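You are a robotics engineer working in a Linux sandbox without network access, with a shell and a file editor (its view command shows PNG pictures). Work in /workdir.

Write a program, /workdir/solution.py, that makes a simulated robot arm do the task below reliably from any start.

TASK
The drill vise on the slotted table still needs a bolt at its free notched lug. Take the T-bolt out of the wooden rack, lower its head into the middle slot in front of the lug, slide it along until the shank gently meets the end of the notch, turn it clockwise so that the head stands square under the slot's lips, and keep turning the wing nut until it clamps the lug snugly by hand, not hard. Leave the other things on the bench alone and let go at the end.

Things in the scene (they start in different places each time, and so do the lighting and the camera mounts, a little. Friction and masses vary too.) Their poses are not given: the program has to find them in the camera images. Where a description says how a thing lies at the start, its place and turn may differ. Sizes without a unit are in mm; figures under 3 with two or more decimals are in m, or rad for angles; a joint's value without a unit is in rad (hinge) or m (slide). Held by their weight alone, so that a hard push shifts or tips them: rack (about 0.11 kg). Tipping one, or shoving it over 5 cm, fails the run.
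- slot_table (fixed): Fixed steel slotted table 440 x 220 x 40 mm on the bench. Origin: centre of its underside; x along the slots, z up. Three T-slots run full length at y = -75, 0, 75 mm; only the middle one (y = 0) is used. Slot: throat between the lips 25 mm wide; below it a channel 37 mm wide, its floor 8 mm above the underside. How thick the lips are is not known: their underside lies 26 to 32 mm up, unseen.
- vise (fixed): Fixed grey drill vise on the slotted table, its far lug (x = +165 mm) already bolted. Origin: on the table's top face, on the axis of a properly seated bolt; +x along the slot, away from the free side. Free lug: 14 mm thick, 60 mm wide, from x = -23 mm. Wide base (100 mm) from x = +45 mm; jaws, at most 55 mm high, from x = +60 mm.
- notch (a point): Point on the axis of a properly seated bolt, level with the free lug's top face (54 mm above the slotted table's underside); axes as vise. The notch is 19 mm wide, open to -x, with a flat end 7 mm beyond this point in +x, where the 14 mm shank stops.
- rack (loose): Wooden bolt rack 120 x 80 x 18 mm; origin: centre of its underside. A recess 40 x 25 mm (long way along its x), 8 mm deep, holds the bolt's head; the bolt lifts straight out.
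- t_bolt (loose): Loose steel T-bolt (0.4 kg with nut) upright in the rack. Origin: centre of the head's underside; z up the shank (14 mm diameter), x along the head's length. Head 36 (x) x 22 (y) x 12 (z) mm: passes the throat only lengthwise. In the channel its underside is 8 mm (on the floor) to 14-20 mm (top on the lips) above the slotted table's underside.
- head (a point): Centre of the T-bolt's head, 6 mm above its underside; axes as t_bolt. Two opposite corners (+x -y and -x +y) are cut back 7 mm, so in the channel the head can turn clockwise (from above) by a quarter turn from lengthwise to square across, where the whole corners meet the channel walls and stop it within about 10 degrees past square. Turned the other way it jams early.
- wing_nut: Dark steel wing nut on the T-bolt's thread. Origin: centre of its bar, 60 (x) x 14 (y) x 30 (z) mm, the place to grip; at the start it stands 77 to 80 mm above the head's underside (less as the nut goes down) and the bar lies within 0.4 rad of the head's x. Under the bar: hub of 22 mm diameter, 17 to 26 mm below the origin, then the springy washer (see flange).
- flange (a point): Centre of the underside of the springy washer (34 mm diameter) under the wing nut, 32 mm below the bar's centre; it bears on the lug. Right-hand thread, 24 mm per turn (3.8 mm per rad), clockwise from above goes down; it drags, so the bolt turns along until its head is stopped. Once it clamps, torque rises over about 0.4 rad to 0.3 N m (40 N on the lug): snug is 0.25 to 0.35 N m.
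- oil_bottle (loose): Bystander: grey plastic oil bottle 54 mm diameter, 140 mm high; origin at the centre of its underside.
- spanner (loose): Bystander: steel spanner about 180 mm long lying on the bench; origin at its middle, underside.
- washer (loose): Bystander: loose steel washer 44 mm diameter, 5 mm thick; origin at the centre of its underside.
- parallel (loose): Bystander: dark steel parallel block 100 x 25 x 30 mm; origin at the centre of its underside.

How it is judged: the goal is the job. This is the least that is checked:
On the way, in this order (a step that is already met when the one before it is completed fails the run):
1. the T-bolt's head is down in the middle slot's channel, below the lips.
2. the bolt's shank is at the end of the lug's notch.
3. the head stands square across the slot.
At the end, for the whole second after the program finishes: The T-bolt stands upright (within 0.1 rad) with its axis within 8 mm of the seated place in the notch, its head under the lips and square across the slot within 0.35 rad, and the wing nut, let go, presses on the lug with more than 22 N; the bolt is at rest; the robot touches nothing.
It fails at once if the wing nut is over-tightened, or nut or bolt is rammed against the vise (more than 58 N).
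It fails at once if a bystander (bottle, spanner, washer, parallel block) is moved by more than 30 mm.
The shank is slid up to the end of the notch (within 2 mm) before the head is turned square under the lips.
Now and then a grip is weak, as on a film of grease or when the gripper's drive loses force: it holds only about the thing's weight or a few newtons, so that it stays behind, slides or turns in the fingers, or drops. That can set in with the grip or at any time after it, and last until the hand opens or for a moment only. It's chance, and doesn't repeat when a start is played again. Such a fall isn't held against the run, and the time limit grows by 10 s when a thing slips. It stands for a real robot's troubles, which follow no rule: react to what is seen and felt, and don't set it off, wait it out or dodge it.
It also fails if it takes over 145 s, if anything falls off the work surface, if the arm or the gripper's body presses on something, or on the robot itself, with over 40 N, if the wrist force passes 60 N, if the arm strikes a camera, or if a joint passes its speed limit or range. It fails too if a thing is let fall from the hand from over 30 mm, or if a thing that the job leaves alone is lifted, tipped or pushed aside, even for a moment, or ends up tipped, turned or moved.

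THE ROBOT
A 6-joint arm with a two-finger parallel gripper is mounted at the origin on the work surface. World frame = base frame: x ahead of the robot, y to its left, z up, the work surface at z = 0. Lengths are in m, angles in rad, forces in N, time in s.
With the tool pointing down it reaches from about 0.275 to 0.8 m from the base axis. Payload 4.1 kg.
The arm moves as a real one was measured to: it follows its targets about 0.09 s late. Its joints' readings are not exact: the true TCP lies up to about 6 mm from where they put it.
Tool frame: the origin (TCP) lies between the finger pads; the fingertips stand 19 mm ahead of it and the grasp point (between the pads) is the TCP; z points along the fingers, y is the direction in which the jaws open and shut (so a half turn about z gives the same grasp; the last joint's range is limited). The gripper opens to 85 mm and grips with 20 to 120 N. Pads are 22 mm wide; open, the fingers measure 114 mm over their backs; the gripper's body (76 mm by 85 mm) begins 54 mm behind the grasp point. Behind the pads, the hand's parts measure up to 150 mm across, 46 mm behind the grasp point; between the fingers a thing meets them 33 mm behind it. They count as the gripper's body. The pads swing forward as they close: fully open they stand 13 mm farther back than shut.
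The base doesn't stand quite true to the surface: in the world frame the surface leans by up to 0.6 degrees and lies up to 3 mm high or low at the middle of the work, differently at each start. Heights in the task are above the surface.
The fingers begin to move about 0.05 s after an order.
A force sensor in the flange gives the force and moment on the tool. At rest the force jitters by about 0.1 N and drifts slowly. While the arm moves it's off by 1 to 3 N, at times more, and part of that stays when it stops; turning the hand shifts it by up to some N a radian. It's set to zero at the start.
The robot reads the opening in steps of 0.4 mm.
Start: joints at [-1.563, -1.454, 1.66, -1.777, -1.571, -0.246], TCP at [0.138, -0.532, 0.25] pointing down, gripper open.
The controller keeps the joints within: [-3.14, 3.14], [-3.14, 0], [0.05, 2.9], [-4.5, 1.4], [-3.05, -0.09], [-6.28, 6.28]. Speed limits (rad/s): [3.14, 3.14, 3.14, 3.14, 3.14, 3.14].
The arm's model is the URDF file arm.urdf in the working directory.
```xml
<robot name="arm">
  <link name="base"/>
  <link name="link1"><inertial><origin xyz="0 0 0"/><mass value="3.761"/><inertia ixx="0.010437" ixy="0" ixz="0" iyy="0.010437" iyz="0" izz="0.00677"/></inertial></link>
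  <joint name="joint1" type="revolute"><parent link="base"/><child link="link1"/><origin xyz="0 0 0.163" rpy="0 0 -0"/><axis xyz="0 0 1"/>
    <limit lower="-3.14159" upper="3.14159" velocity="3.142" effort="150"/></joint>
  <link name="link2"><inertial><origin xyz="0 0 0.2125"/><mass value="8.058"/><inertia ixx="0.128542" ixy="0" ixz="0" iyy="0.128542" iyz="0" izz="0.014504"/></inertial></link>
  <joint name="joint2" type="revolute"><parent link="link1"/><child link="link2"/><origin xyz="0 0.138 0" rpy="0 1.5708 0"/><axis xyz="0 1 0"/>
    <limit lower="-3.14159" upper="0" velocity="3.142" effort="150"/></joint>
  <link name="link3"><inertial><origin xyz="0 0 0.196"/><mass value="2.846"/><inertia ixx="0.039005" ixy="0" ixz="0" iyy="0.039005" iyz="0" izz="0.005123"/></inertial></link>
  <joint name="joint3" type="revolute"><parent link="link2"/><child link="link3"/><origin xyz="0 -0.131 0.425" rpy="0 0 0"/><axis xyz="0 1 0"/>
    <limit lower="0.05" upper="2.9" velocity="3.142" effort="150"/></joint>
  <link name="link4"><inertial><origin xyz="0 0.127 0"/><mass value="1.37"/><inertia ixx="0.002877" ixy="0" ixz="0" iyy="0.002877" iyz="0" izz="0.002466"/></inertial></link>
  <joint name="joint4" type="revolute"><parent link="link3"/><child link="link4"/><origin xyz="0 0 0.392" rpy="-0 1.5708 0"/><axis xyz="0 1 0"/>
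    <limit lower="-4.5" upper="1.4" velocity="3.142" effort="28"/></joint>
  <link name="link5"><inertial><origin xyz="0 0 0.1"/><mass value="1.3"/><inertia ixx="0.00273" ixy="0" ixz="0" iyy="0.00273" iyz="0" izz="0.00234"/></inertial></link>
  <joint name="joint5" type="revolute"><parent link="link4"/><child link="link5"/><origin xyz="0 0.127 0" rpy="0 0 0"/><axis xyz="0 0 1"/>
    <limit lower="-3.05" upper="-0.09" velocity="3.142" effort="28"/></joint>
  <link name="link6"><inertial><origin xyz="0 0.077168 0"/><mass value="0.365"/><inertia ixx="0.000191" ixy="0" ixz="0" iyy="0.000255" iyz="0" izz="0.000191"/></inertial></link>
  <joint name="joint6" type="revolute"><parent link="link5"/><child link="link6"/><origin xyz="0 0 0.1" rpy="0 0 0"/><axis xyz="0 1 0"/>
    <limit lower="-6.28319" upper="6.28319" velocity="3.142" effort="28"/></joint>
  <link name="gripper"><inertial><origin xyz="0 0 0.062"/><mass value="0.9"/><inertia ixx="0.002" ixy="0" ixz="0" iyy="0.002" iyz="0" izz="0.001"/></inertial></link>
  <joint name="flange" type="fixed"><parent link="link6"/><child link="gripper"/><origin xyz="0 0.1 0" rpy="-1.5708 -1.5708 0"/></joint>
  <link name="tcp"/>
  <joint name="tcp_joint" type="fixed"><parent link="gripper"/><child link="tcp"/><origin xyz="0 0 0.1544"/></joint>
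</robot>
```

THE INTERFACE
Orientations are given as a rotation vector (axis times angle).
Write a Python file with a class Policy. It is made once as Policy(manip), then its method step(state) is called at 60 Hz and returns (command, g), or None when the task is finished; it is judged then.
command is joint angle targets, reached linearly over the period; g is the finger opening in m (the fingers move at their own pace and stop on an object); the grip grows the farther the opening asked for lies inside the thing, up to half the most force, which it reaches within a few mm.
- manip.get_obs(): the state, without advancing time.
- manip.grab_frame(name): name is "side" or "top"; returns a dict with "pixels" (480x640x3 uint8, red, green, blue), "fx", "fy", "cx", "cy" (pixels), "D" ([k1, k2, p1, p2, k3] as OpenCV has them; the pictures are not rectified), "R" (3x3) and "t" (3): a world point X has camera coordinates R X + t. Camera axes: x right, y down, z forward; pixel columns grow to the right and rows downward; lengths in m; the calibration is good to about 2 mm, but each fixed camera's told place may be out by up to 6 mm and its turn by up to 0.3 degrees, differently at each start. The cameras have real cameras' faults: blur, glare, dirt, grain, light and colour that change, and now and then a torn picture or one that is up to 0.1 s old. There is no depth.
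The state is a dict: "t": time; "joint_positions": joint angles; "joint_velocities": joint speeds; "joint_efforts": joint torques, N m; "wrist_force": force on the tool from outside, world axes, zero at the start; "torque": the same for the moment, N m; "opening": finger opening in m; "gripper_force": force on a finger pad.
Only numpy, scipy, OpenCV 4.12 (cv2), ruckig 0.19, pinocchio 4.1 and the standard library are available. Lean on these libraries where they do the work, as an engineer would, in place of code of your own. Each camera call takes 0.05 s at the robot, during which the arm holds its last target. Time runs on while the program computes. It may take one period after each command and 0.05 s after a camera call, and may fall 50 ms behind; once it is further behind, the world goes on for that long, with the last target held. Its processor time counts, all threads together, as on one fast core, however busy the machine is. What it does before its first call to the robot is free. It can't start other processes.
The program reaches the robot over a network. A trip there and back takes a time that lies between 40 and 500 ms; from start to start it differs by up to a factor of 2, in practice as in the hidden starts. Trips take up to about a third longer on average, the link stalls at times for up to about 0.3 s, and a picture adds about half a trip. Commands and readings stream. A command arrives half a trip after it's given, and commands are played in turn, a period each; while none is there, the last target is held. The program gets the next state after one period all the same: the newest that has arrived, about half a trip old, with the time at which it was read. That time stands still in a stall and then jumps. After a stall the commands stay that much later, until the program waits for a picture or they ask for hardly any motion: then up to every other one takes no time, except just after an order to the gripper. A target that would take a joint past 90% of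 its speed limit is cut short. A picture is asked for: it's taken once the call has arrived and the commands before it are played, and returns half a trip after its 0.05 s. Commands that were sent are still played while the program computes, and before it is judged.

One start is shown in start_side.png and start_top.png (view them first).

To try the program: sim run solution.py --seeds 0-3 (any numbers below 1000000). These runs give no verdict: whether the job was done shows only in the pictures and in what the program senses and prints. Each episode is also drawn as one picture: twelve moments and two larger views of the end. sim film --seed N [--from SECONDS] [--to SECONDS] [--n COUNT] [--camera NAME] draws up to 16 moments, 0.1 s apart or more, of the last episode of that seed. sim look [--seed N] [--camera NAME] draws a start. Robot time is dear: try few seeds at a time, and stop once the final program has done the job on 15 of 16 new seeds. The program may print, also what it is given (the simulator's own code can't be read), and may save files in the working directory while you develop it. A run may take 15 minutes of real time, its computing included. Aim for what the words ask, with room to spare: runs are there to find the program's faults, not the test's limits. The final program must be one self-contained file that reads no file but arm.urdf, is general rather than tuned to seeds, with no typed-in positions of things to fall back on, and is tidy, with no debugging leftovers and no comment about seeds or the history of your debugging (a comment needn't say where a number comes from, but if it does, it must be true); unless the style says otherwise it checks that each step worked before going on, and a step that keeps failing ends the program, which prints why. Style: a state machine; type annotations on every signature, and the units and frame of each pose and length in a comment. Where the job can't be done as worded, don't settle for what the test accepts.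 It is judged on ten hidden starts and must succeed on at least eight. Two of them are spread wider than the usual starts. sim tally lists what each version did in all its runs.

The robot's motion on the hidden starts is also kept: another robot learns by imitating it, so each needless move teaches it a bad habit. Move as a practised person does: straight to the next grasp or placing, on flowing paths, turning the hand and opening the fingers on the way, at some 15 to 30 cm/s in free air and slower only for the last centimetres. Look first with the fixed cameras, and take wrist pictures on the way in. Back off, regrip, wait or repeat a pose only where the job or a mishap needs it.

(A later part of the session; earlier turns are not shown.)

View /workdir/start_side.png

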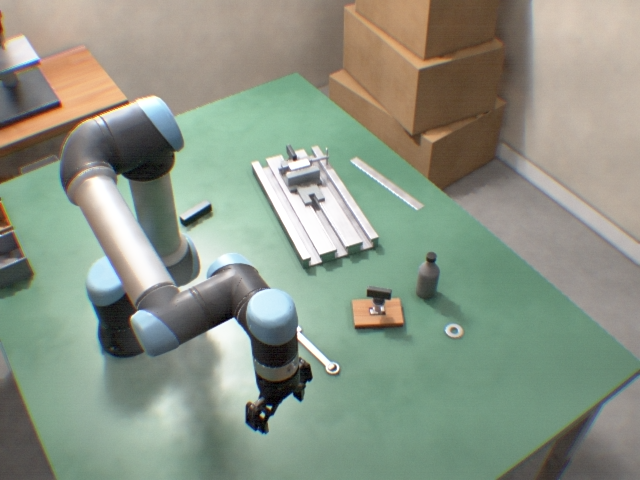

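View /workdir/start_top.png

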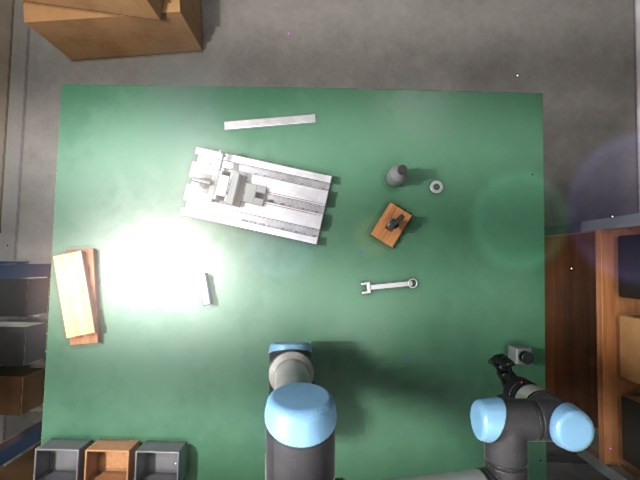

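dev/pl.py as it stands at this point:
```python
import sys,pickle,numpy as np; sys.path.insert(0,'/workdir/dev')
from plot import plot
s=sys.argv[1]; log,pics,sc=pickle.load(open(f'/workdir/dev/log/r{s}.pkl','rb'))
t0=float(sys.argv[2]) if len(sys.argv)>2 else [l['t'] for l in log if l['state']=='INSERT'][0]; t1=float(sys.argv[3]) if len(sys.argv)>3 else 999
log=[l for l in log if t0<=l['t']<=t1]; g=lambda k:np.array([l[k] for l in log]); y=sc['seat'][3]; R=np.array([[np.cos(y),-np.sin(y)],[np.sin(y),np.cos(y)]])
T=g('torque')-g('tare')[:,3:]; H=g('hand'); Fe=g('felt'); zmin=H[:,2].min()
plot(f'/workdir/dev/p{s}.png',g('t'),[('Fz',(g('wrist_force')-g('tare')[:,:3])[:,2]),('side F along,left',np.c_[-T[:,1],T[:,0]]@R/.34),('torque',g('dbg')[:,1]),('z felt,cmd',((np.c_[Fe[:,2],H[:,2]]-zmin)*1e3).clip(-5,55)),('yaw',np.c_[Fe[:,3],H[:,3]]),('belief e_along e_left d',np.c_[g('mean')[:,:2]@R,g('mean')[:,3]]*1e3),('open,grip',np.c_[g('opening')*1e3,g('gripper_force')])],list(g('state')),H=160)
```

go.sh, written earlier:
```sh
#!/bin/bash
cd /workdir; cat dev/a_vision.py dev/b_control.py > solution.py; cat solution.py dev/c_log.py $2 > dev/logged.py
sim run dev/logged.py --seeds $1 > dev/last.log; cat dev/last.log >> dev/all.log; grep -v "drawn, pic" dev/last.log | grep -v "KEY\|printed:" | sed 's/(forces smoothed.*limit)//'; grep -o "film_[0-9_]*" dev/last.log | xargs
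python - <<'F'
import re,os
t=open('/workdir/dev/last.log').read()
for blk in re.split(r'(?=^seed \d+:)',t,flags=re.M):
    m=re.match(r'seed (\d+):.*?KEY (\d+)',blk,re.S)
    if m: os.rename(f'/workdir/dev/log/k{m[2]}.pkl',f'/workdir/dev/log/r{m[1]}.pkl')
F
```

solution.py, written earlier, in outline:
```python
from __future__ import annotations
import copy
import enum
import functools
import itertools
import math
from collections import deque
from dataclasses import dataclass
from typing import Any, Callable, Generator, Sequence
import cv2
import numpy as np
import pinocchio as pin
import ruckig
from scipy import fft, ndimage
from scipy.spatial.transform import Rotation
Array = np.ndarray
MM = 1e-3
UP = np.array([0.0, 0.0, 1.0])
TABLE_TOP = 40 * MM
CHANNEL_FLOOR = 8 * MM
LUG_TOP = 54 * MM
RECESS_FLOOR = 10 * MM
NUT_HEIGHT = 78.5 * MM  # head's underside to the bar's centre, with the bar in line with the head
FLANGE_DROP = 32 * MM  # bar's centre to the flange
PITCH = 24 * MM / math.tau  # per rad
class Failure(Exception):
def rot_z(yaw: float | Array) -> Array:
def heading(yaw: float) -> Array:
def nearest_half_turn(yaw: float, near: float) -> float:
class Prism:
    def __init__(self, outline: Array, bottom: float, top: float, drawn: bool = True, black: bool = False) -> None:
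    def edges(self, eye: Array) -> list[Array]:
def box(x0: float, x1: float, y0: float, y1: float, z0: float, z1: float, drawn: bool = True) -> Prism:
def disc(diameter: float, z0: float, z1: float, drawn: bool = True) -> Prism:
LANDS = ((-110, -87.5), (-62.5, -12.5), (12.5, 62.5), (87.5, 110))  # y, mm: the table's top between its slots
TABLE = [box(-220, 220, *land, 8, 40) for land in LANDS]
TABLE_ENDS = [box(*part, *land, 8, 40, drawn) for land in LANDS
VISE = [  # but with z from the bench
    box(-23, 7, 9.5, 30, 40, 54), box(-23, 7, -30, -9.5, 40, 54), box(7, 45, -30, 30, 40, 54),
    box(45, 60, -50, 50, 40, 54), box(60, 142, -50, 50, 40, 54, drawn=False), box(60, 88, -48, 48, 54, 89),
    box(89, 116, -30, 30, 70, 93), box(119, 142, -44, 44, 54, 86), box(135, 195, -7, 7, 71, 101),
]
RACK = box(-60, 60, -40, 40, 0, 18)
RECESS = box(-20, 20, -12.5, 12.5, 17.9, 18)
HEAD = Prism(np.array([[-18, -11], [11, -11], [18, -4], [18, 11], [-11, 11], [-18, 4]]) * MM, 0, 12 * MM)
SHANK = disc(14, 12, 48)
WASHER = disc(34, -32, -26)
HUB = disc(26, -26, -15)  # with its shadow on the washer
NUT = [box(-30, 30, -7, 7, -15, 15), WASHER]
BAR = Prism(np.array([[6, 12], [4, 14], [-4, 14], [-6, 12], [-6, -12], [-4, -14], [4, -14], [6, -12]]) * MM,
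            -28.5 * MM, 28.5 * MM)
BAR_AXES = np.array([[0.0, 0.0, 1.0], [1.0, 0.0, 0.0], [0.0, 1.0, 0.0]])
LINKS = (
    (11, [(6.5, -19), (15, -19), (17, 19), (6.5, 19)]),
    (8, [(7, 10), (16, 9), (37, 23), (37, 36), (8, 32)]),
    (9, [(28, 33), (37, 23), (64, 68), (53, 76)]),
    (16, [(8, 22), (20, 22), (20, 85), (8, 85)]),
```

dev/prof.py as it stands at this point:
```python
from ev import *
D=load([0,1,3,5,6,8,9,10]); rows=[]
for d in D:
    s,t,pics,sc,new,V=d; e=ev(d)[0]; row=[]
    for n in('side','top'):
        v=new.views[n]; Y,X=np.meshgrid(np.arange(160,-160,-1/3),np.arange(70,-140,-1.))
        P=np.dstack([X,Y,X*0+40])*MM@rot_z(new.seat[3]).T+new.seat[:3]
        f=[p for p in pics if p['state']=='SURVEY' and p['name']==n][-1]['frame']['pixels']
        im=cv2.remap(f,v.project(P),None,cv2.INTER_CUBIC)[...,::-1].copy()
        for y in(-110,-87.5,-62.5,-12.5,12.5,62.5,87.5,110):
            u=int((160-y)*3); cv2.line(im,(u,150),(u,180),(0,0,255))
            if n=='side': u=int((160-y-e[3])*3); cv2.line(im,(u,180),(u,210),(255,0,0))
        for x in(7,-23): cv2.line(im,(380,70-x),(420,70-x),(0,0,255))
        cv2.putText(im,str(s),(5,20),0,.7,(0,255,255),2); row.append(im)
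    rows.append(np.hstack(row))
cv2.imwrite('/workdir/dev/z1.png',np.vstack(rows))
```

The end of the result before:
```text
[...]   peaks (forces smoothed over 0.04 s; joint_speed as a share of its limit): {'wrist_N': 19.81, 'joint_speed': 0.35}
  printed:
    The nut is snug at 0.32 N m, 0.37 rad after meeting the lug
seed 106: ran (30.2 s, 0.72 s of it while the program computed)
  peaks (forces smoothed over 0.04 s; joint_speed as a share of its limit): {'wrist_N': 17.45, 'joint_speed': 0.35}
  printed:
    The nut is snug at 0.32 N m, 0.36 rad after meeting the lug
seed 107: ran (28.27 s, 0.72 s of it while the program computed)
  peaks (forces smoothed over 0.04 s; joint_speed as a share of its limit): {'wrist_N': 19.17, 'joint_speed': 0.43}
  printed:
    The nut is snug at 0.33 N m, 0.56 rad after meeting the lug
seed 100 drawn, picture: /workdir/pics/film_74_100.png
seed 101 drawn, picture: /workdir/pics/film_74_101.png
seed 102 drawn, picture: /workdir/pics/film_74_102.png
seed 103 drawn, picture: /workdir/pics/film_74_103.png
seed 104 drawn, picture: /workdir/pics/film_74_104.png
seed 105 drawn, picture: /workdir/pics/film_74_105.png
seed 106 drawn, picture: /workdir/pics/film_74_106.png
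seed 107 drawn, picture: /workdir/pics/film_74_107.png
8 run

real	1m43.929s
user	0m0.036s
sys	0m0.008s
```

```bash
cd /workdir && cat > dev/ends.py <<'E'
import sys,glob,cv2,numpy as np
ims=[]
for s in sys.argv[1:]:
    f=sorted(glob.glob(f'/workdir/pics/film_*_{s}.png'),key=lambda f:int(f.split('_')[-2]))[-1]
    im=cv2.imread(f)[675:,600:][70:310,200:440]; im=cv2.resize(im,None,fx=2,fy=2,interpolation=cv2.INTER_CUBIC); cv2.putText(im,s,(5,25),0,.8,(0,255,255),2); ims.append(im)
cv2.imwrite('/workdir/dev/z1.png',np.vstack([np.hstack(ims[i:i+4]) for i in range(0,len(ims),4)]))
E
python dev/ends.py 100 101 102 103 104 105 106 107
```

View /workdir/dev/z1.png

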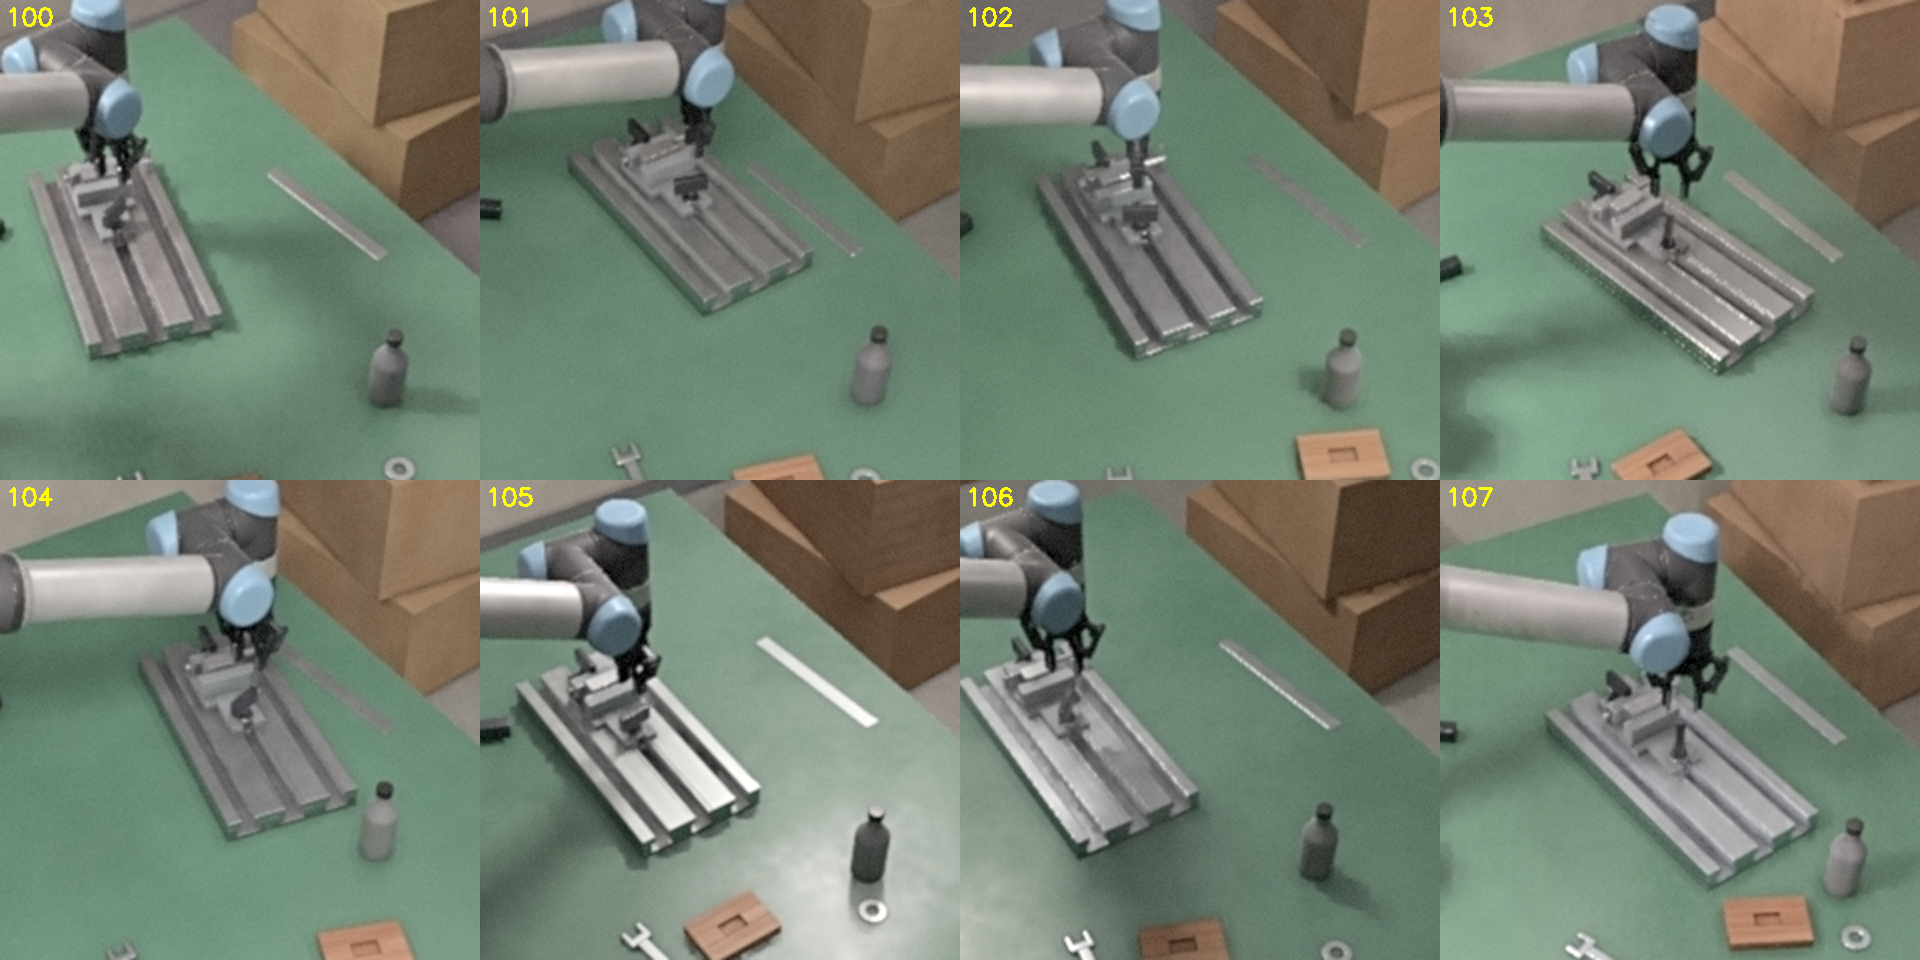

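```bash
cd /workdir && cat dev/d_push.py dev/pk.py; cat dev/d_fric.py
```

```text
_P2=Policy
class Policy(_P2):
    def release(s):
        s.holding=False; s.opening=.02; yield from s.wait(1.0)
        s.hand[3]+=.03
        while s.opening>SHUT: s.opening-=.02/60; yield
        yield from s.wait(1.0)
        h=s.belief.nut(s.hand)[2]
        for F,v in((48,-1),(-10,1),(48,-1),(4,1)):
            while (s.load(3)[2]-F)*v>0 and .078<h<.092:
                h+=v*.0009/60; s.turn_about_bolt(s.hand[3]+np.clip(s.torque(),-.1,.1)*.2/60,h); s.dbg=(-1,s.torque(),s.load(1)[2],*s.side_force(3,.08)[:2]); yield
        return (yield from super().release())
import pickle,numpy as np,sys,cv2
ims=[]
for s in sys.argv[1:]:
    log,pics,sc=pickle.load(open(f'/workdir/dev/log/r{s}.pkl','rb'))
    log=[l for l in log if l['dbg'][0]==-1][:-130]
    if not log: continue
    g=lambda k:np.array([l[k] for l in log]); sm=lambda x:np.convolve(x,np.ones(9)/9,'valid'); z=sm(g('felt')[:,2]*1e3); F=sm(g('dbg')[:,2]); z-=z[0]
    print(s,np.abs(g('dbg')[:,3:]).max(),np.abs(g('dbg')[120:,1]).max())
    im=np.full((600,600,3),255,np.uint8)
    for f in range(-20,61,10): cv2.line(im,(int((f+20)*7.5),0),(int((f+20)*7.5),600),(200,)*3); cv2.putText(im,str(f),(int((f+20)*7.5),590),0,.4,(0,0,0))
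    for y in np.arange(-.5,2.5,.25): cv2.line(im,(0,int((y+.7)*200)),(600,int((y+.7)*200)),(200,)*3); cv2.putText(im,str(y),(0,int((y+.7)*200)),0,.4,(0,0,0))
    cv2.polylines(im,[np.c_[(F+20)*7.5,(-z+.7)*200].astype(np.int32)],False,(0,0,200),1,cv2.LINE_AA); cv2.putText(im,s,(300,20),0,.6,0); ims.append(im)
cv2.imwrite('/workdir/dev/z2.png',np.hstack(ims))
_P2=Policy
class Policy(_P2):
    def tighten(s):
        h=s.caught; o=s.lengthwise-s.hand[3]; rec=[]
        def hold(T,F,w,ff):
            nonlocal h,o
            R=[]
            for i in range(int(T*60)):
                p=s.load(5)[2]; o+=w/60; h+=np.clip((p-F)/s.stiffness()/1.0,-.002,.002)/60-ff*w*PITCH/60
                s.turn_about_bolt(s.lengthwise-o,h); s.dbg=(o,s.torque(),p,0,0); R.append((p,s.torque(),s.belief.nut(s.felt_hand())[2]*1e3,np.linalg.norm(s.side_force(5,.08)))); yield
            print(F,w,np.mean(R[-50:],0).round(3))
        h-=.001
        yield from hold(1.5,0,.3,0)
        for F in(-3,-12,-24,-3): yield from hold(3,F,.12,1)
        yield from hold(2,0,-.3,0)
        h=LUG_TOP+FLANGE_DROP+.001
        yield from hold(3,5,-.1,0)
        for F,w in((5,.1),(15,-.1),(15,.1),(30,-.1),(30,.1)): yield from hold(3.5,F,w,0)
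        yield from hold(2,0,0,0)
        return State.RELEASE
```

```bash
cd /workdir && sed -i 's/SHUT/FIRM/; s/side_force(3,.08)/side_force(3)/; s/s.turn_about_bolt(s.hand\[3\]+np.clip(s.torque(),-.1,.1)\*.2\/60,h)/s.turn_about_bolt(s.lengthwise-s.hand[3]-np.clip(s.torque(),-.1,.1)*.2\/60,h)/' dev/d_push.py && dev/go.sh 101-102,104 dev/d_push.py; python dev/pk.py 101 102 104
```

View /workdir/dev/z2.png

```text
seed 101: ran (71.66 s, 0.98 s of it while the program computed)
  peaks : {'wrist_N': 54.83, 'joint_speed': 0.35}
    The nut is snug at 0.31 N m, 0.42 rad after meeting the lug
    REACH@0.0 GRIP@4.5 CARRY@6.4 INSERT@10.7 BOTTOM@13.8 SLIDE@16.8 SQUARE@22.4 TIGHTEN@26.6 RELEASE@33.5 DONE@69.8
seed 102: ran (61.01 s, 0.97 s of it while the program computed)
  peaks : {'wrist_N': 54.6, 'joint_speed': 0.35}
    The nut is snug at 0.31 N m, 0.23 rad after meeting the lug
    REACH@0.0 GRIP@4.6 CARRY@6.4 INSERT@10.3 BOTTOM@15.2 SLIDE@17.6 SQUARE@21.8 TIGHTEN@26.9 RELEASE@32.3 DONE@59.3
seed 104: ran (64.82 s, 1.0 s of it while the program computed)
  peaks : {'wrist_N': 52.62, 'joint_speed': 0.35}
    The nut is snug at 0.32 N m, 0.30 rad after meeting the lug
    REACH@0.0 GRIP@4.4 CARRY@6.2 INSERT@9.7 BOTTOM@12.8 SLIDE@15.3 SQUARE@20.9 TIGHTEN@24.2 RELEASE@29.2 DONE@63.1
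3 run
film_77_101 film_77_102 film_77_104
101 21.645366185891127 0.24885188934715374
102 20.334177134384525 0.24618101091132763
104 20.263299359570542 0.2554777421767781
```

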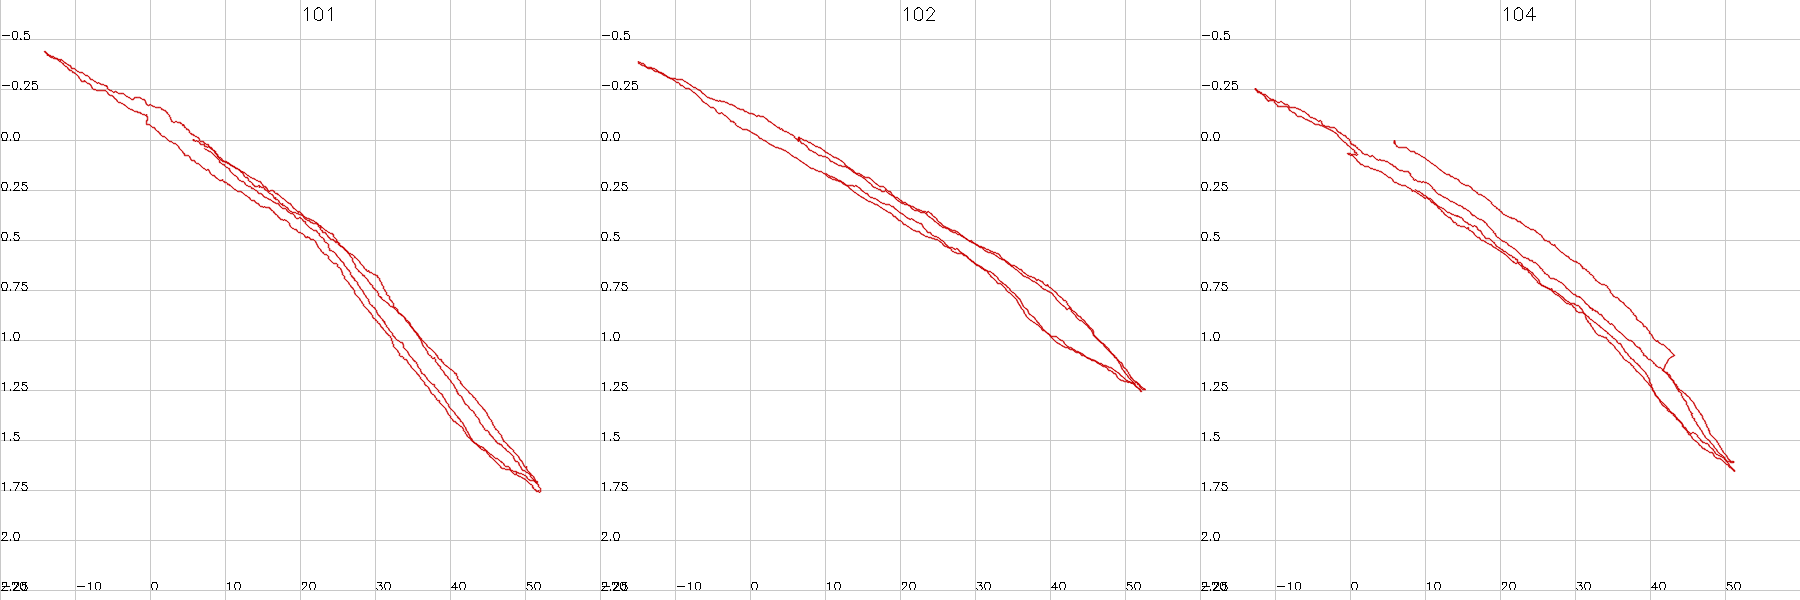

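```bash
cd /workdir && cat > dev/tq.py <<'E'
import sys,pickle; sys.path.insert(0,'/workdir')
from solution import *
ims=[]
for s in sys.argv[1:]:
    log,pics,sc=pickle.load(open(f'/workdir/dev/log/r{s}.pkl','rb'))
    idle=fit_idle_moment([(l['felt'][3],l['torque'][2]) for l in log if l['state'] in('REACH','CARRY') and np.abs(l['torque'][:2]).max()<.4])
    i1=max(i for i,l in enumerate(log) if l['state']=='TIGHTEN'); i0=min(i for i,l in enumerate(log) if l['state']=='TIGHTEN')
    L=log[i0:i1+200]; g=lambda k:np.array([l[k] for l in L]); sm=lambda x:np.convolve(x,np.ones(5)/5,'same')
    yaw=g('felt')[:,3]; M=g('torque')-g('tare')[:,3:]; sf=np.c_[-M[:,1],M[:,0]]/(SENSOR_TO_TCP+HEAD_DEPTH); d=g('mean')[:,3]
    raw=g('torque')[:,2]-np.c_[yaw*0+1,np.cos(yaw),np.sin(yaw)]@idle
    T=raw-d*(np.cos(yaw)*sf[:,1]-np.sin(yaw)*sf[:,0]); P=g('wrist_force')[:,2]-g('tare')[:,2]
    h=(g('felt')[:,2]-g('mean')[:,2]+g('mean')[:,5]+P/GRIP_STIFFNESS-.086)*1e3
    n=i1-i0+25; x=-(yaw-yaw[n])
    print(s,'d',d[-1]*1e3,'T',T[n-30:n].mean().round(3),'raw',raw[n-30:n].mean().round(3),'after',T[n+40:n+60].mean().round(3),'P',P[n-30:n].mean().round(1),P[n+40:n+60].mean().round(1),'sf',sf[n-30:n].mean(0).round(1))
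    im=np.full((600,600,3),255,np.uint8); X=lambda x:(x+1.4)*400
    for a in np.arange(-1.4,.1,.2): cv2.line(im,(int(X(a)),0),(int(X(a)),600),(210,)*3); cv2.putText(im,f'{a:.1f}',(int(X(a)),595),0,.4,0)
    for t in np.arange(-.1,.41,.05): cv2.line(im,(0,int(450-t*1000)),(600,int(450-t*1000)),(210,)*3); cv2.putText(im,f'{t:.2f}',(0,int(450-t*1000)),0,.4,0)
    for y,c in((sm(T),(0,0,220)),(sm(P)/100,(0,150,0)),(sm(h)/10+.1,(220,0,0)),(sm(np.linalg.norm(sf,axis=1))/100,(0,0,0))):
        cv2.polylines(im,[np.c_[X(x),450-y*1000][:n].astype(np.int32)],False,c,1,cv2.LINE_AA)
    cv2.putText(im,s,(300,20),0,.6,0); ims.append(im)
cv2.imwrite('/workdir/dev/z2.png',np.hstack(ims))
E
python dev/tq.py 101 102 104; python dev/pl.py 101 30 50
```

View /workdir/dev/z2.png

View /workdir/dev/p101.png

```text
101 d 1.6090956267441343 T 0.3 raw 0.3 after 0.006 P 7.4 4.1 sf [-3.1  0.6]
102 d -1.1851156093299269 T 0.3 raw 0.298 after 0.005 P 8.9 3.6 sf [-4.   0.3]
104 d 9.39309459818949 T 0.314 raw 0.303 after 0.005 P 9.4 3.7 sf [-1.6  0.7]
```

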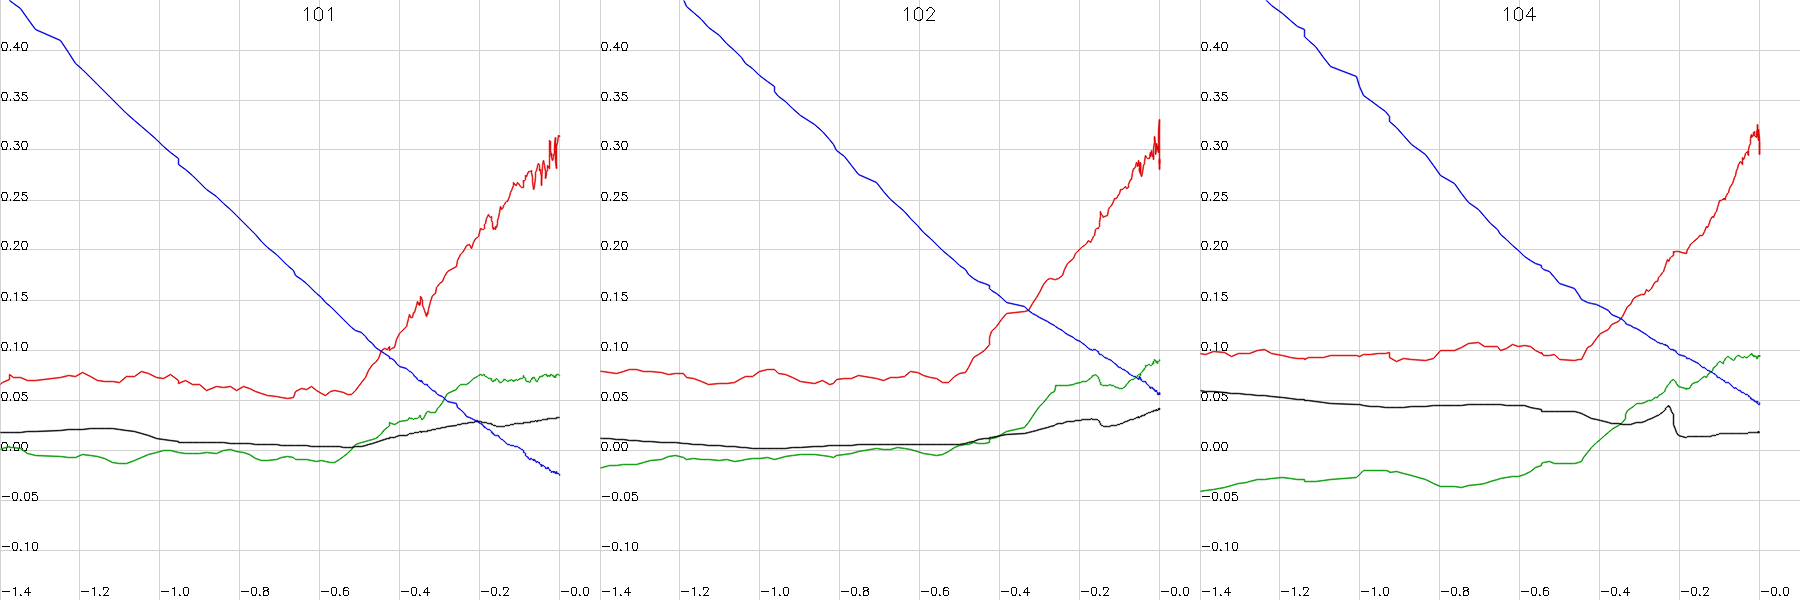

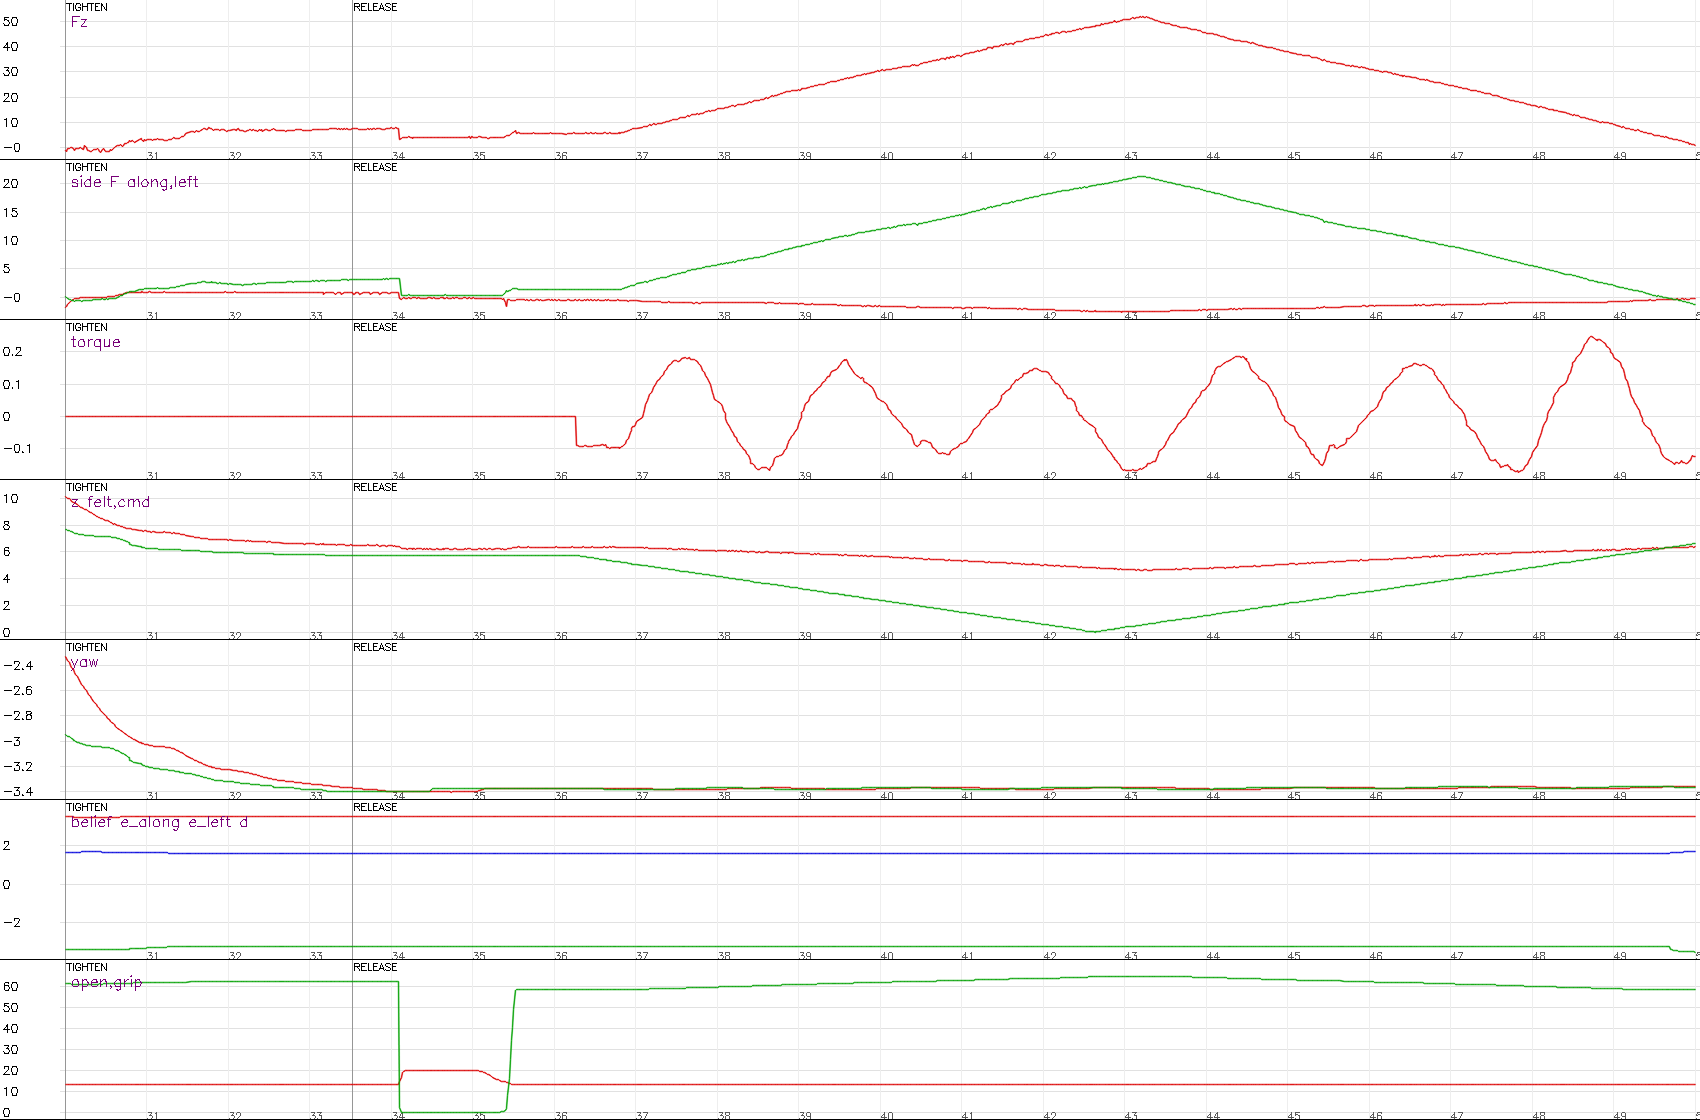

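```bash
cd /workdir && grep -nE "^\s+-?[0-9]+ -?[0-9.]+ \[" dev/all.log | head -40; grep -n "snug \[" dev/all.log | tail -32
```

```text
119:    0 0.3 [-6.9600e-01  2.3000e-02  9.5459e+01  7.2800e-01]
120:    -3 0.12 [-3.402e+00  7.200e-02  9.405e+01  1.549e+00]
121:    -12 0.12 [-6.1810e+00  8.6000e-02  9.3395e+01  2.0290e+00]
122:    -24 0.12 [-22.325   0.18   92.634   4.944]
123:    -3 0.12 [-4.9340e+00  9.0000e-02  9.0887e+01  1.3140e+00]
124:    0 -0.3 [-1.2390e+00 -1.7000e-02  9.0285e+01  1.4480e+00]
125:    5 -0.1 [ 1.2240e+00 -1.8000e-02  8.6448e+01  1.0510e+00]
126:    5 0.1 [4.9240e+00 1.9000e-02 8.6233e+01 1.7580e+00]
127:    15 -0.1 [ 1.3129e+01 -4.8000e-02  8.5770e+01  1.3890e+00]
128:    15 0.1 [15.785  0.111 85.635  3.798]
129:    30 -0.1 [29.146 -0.164 85.065  5.718]
130:    30 0.1 [29.034  0.221 84.953  5.11 ]
131:    0 0 [1.3234e+01 4.7000e-02 8.5657e+01 2.0240e+00]
142:    0 0.3 [-5.760e-01  2.800e-02  9.606e+01  7.100e-01]
143:    -3 0.12 [-3.6540e+00  8.0000e-02  9.4756e+01  4.6800e-01]
144:    -12 0.12 [-5.8880e+00  9.1000e-02  9.3949e+01  1.0110e+00]
145:    -24 0.12 [-21.107   0.172  93.062   3.983]
146:    -3 0.12 [-6.142  0.093 91.402  1.558]
147:    0 -0.3 [-1.7460e+00 -2.5000e-02  9.0951e+01  6.8600e-01]
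148:    5 -0.1 [ 1.7500e-01 -1.0000e-03  8.6532e+01  6.2100e-01]
149:    5 0.1 [4.0120e+00 2.3000e-02 8.6075e+01 1.1070e+00]
150:    15 -0.1 [ 1.1825e+01 -3.0000e-02  8.5621e+01  7.9800e-01]
151:    15 0.1 [15.901  0.096 85.476  3.948]
152:    30 -0.1 [ 2.6147e+01 -8.2000e-02  8.4951e+01  3.7400e+00]
153:    30 0.1 [29.439  0.194 84.751  5.712]
154:    0 0 [1.4849e+01 5.3000e-02 8.5449e+01 2.1360e+00]
51:    snug [ 4.666  0.327 -3.425  0.874] [  6.9  -1.6  -0.5   7.9 -11. ]
74:    snug [ 4.608  0.4    0.323  0.043 -0.218] [  7.6  -5.4  -0.7   9.6 -10.9]
84:    snug [ 4.412  0.333  0.302 -1.045 -0.503] [  4.1  -2.8   3.1   5.  -11.3]
94:    snug [ 4.626  0.367  0.364 -1.687 -0.125] [  4.2   0.    0.6   0.5 -11. ]
168:    snug [ 4.502  0.521  0.35  -0.416  0.158] [  5.7 -19.2  -1.3   4.7 -10.9]
178:    snug [ 5.239  0.356  0.339 -2.78  -0.147] [  5.1  -5.7   1.2   5.2 -11.1]
187:    snug [ 3.629  0.538  0.322 -0.268  0.095] [  7.9   1.   -0.    6.4 -10.9]
201:    snug [4.824 0.468 0.323 8.465 0.   ] [  5.5  -4.8   1.5   7.3  -0.8 -11. ]
212:    snug [ 4.767  0.381  0.338 10.763 -0.048] [  2.8  -5.2   1.5  -0.8  -0.8 -11. ]
221:    snug [5.419 0.65  0.339 8.896 0.23 ] [  3.7  -5.    0.1   3.2  -0.5 -11. ]
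230:    snug [ 3.823  0.302  0.339  8.745 -0.353] [  5.3   0.2   3.    2.2  -0.5 -11. ]
257:    snug [ 4.386  0.353  0.325 10.337  0.     0.809] [  6.7  -6.4   0.3   2.1  -0.4 -11.3]
269:    snug [ 3.876  0.245  0.301  8.956 -0.145  1.105] [  1.7  -5.6   0.8   0.6  -0.5 -11.6]
305:    snug [ 3.913  0.264  0.326  9.588 -0.405  0.873] [  0.   -4.2  -4.1  -4.6  -0.2 -16.5]
319:    snug [ 4.509  0.488  0.325  8.823 -0.435  0.622] [  3.4   3.1   1.3  -0.5  -0.5 -11.2]
333:    snug [3.671 0.518 0.307 8.187 0.221 1.06 ] [  2.9   5.1   4.2   4.8   0.1 -12.5]
349:    snug [ 4.999  0.595  0.327  9.947 -0.429  0.685] [ -0.2  -2.5  -1.4  -5.6   0.3 -11.1]
361:    snug [3.854 0.513 0.325 9.273 0.059 0.742] [  4.1   0.8  -1.5   3.8   0.2 -11. ]
374:    snug [ 4.557  0.511  0.325  9.382 -1.008  0.707] [  5.1   2.7  -0.7   6.5  -0.2 -11. ]
386:    snug [ 4.438  0.323  0.311  9.858 -0.358  1.022] [  6.1  -6.1   5.8   2.9  -0.3 -11.1]
402:    snug [ 4.552  0.405  0.323 10.289  0.     0.62 ] [  4.9  -0.7  -2.5   1.1  -0.3 -11.3]
449:    snug [ 4.777  0.297  0.297  9.867 -0.125  1.139] [ -1.9  -0.    9.    3.9   0.4 -11.5]
487:    snug [ 3.707  0.526  0.325 10.664  0.     0.724] [  7.1   2.    8.8   1.1   0.5 -10.5]
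502:    snug [ 3.87   0.516  0.307 10.15  -0.758  1.051] [  3.6  -4.5   0.9  -2.4  -0.5 -11.6]
525:    snug [ 4.246  0.594  0.323 10.544  0.     0.739] [  8.2   4.    0.6  -3.6  -0.4 -11.4]
541:    snug [ 4.421  0.57   0.305  9.358 -0.465  1.075] [  4.1  -0.6  -4.1   4.6  -0.2 -10.9]
553:    snug [ 4.131  0.312  0.323 11.579 -7.183 -5.988] [ -0.3  -1.3   2.5  -1.1  -0.2 -11. ]
566:    snug [3.882 0.517 0.503 5.636 0.206 0.861] [  1.2 -11.7   1.4  -1.4  -0.8 -11. ]
579:    snug [3.691 0.332 0.324 7.219 0.43  0.279] [  1.  -11.7   1.4  -1.7  -0.7 -11. ]
```

```bash
cd /workdir && cat > dev/d_push.py <<'E'

_P2=Policy
class Policy(_P2):
    def release(s):
        s.holding=False
        yield from s.wait(0.8)
        print('held',round(s.torque(),3),round(s.load(20)[2],1))
        s.hand[3]+=.012
        for F,T in ((4,5),(-8,3),(4,2.5),(12,2.5),(18,2.5),(24,2.5),(29,2.5),(34,2.5),(39,2.5),(44,2.5),(49,3),(44,2.5),(39,2.5),(34,2.5),(29,2.5),(24,2.5),(18,2.5),(12,2.5),(4,2.5)):
            for i in range(int(T*60)):
                s.hand[2]+=(s.load(3)[2]-F)/s.stiffness()*0.9/60
                s.hand[:2]+=s.side_force(3)[:2]/SIDE_STIFFNESS*0.9/60
                s.hand[3]+=np.clip(s.torque(),-.2,.2)*.025/60
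                s.dbg=(-1,s.torque(),s.load(1)[2],*s.side_force(3)[:2]); yield
        s.dbg=(0,)*5
        return (yield from super().release())
E
sed -i 's/\[:-130\]/[200:]/' dev/pk.py; dev/go.sh 101,21,25 dev/d_push.py; python dev/pk.py 101 21 25; cp dev/z2.png dev/z3.png; python dev/tq.py 101 21 25; python -c "
import cv2,numpy as np; cv2.imwrite('/workdir/dev/z2.png',np.vstack([cv2.imread('/workdir/dev/z3.png'),cv2.imread('/workdir/dev/z2.png')]))"
```

View /workdir/dev/z2.png

```text
seed 101: ran (89.04 s, 0.91 s of it while the program computed)
  peaks : {'wrist_N': 43.86, 'joint_speed': 0.35}
    The nut is snug at 0.30 N m, 0.40 rad after meeting the lug
    held 0.322 7.4
    REACH@0.0 GRIP@4.4 CARRY@6.3 INSERT@10.5 BOTTOM@13.6 SLIDE@16.5 SQUARE@22.8 TIGHTEN@26.9 RELEASE@33.7 DONE@87.2
seed 21: ran (87.07 s, 0.97 s of it while the program computed)
  peaks : {'wrist_N': 43.52, 'joint_speed': 0.35}
    The nut is snug at 0.32 N m, 0.51 rad after meeting the lug
    held 0.3 10.5
    REACH@0.0 GRIP@4.5 CARRY@6.2 INSERT@9.3 BOTTOM@13.2 SLIDE@16.9 SQUARE@21.8 TIGHTEN@25.9 RELEASE@31.8 DONE@85.3
seed 25: ran (85.28 s, 0.88 s of it while the program computed)
  peaks : {'wrist_N': 44.07, 'joint_speed': 0.35}
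    The nut is snug at 0.33 N m, 0.41 rad after meeting the lug
    held 0.308 10.6
    REACH@0.0 GRIP@4.0 CARRY@5.7 INSERT@9.2 BOTTOM@12.3 SLIDE@15.9 SQUARE@21.0 TIGHTEN@24.7 RELEASE@30.0 DONE@83.5
3 run
film_80_21 film_80_25 film_80_101
101 3.2929963737858015 0.05452167159248014
21 3.376178354710834 0.024381645276561153
25 3.977218292715241 0.027339262768026614
101 d 1.6095328035831455 T 0.298 raw 0.298 after 0.294 P 7.3 7.5 sf [-3.1  0.8]
21 d -2.5780016832692603 T 0.326 raw 0.324 after 0.201 P 10.5 10.3 sf [-2.9  0.2]
25 d 0.32878650855556435 T 0.324 raw 0.324 after 0.265 P 10.5 10.7 sf [-3.6  0.5]
```

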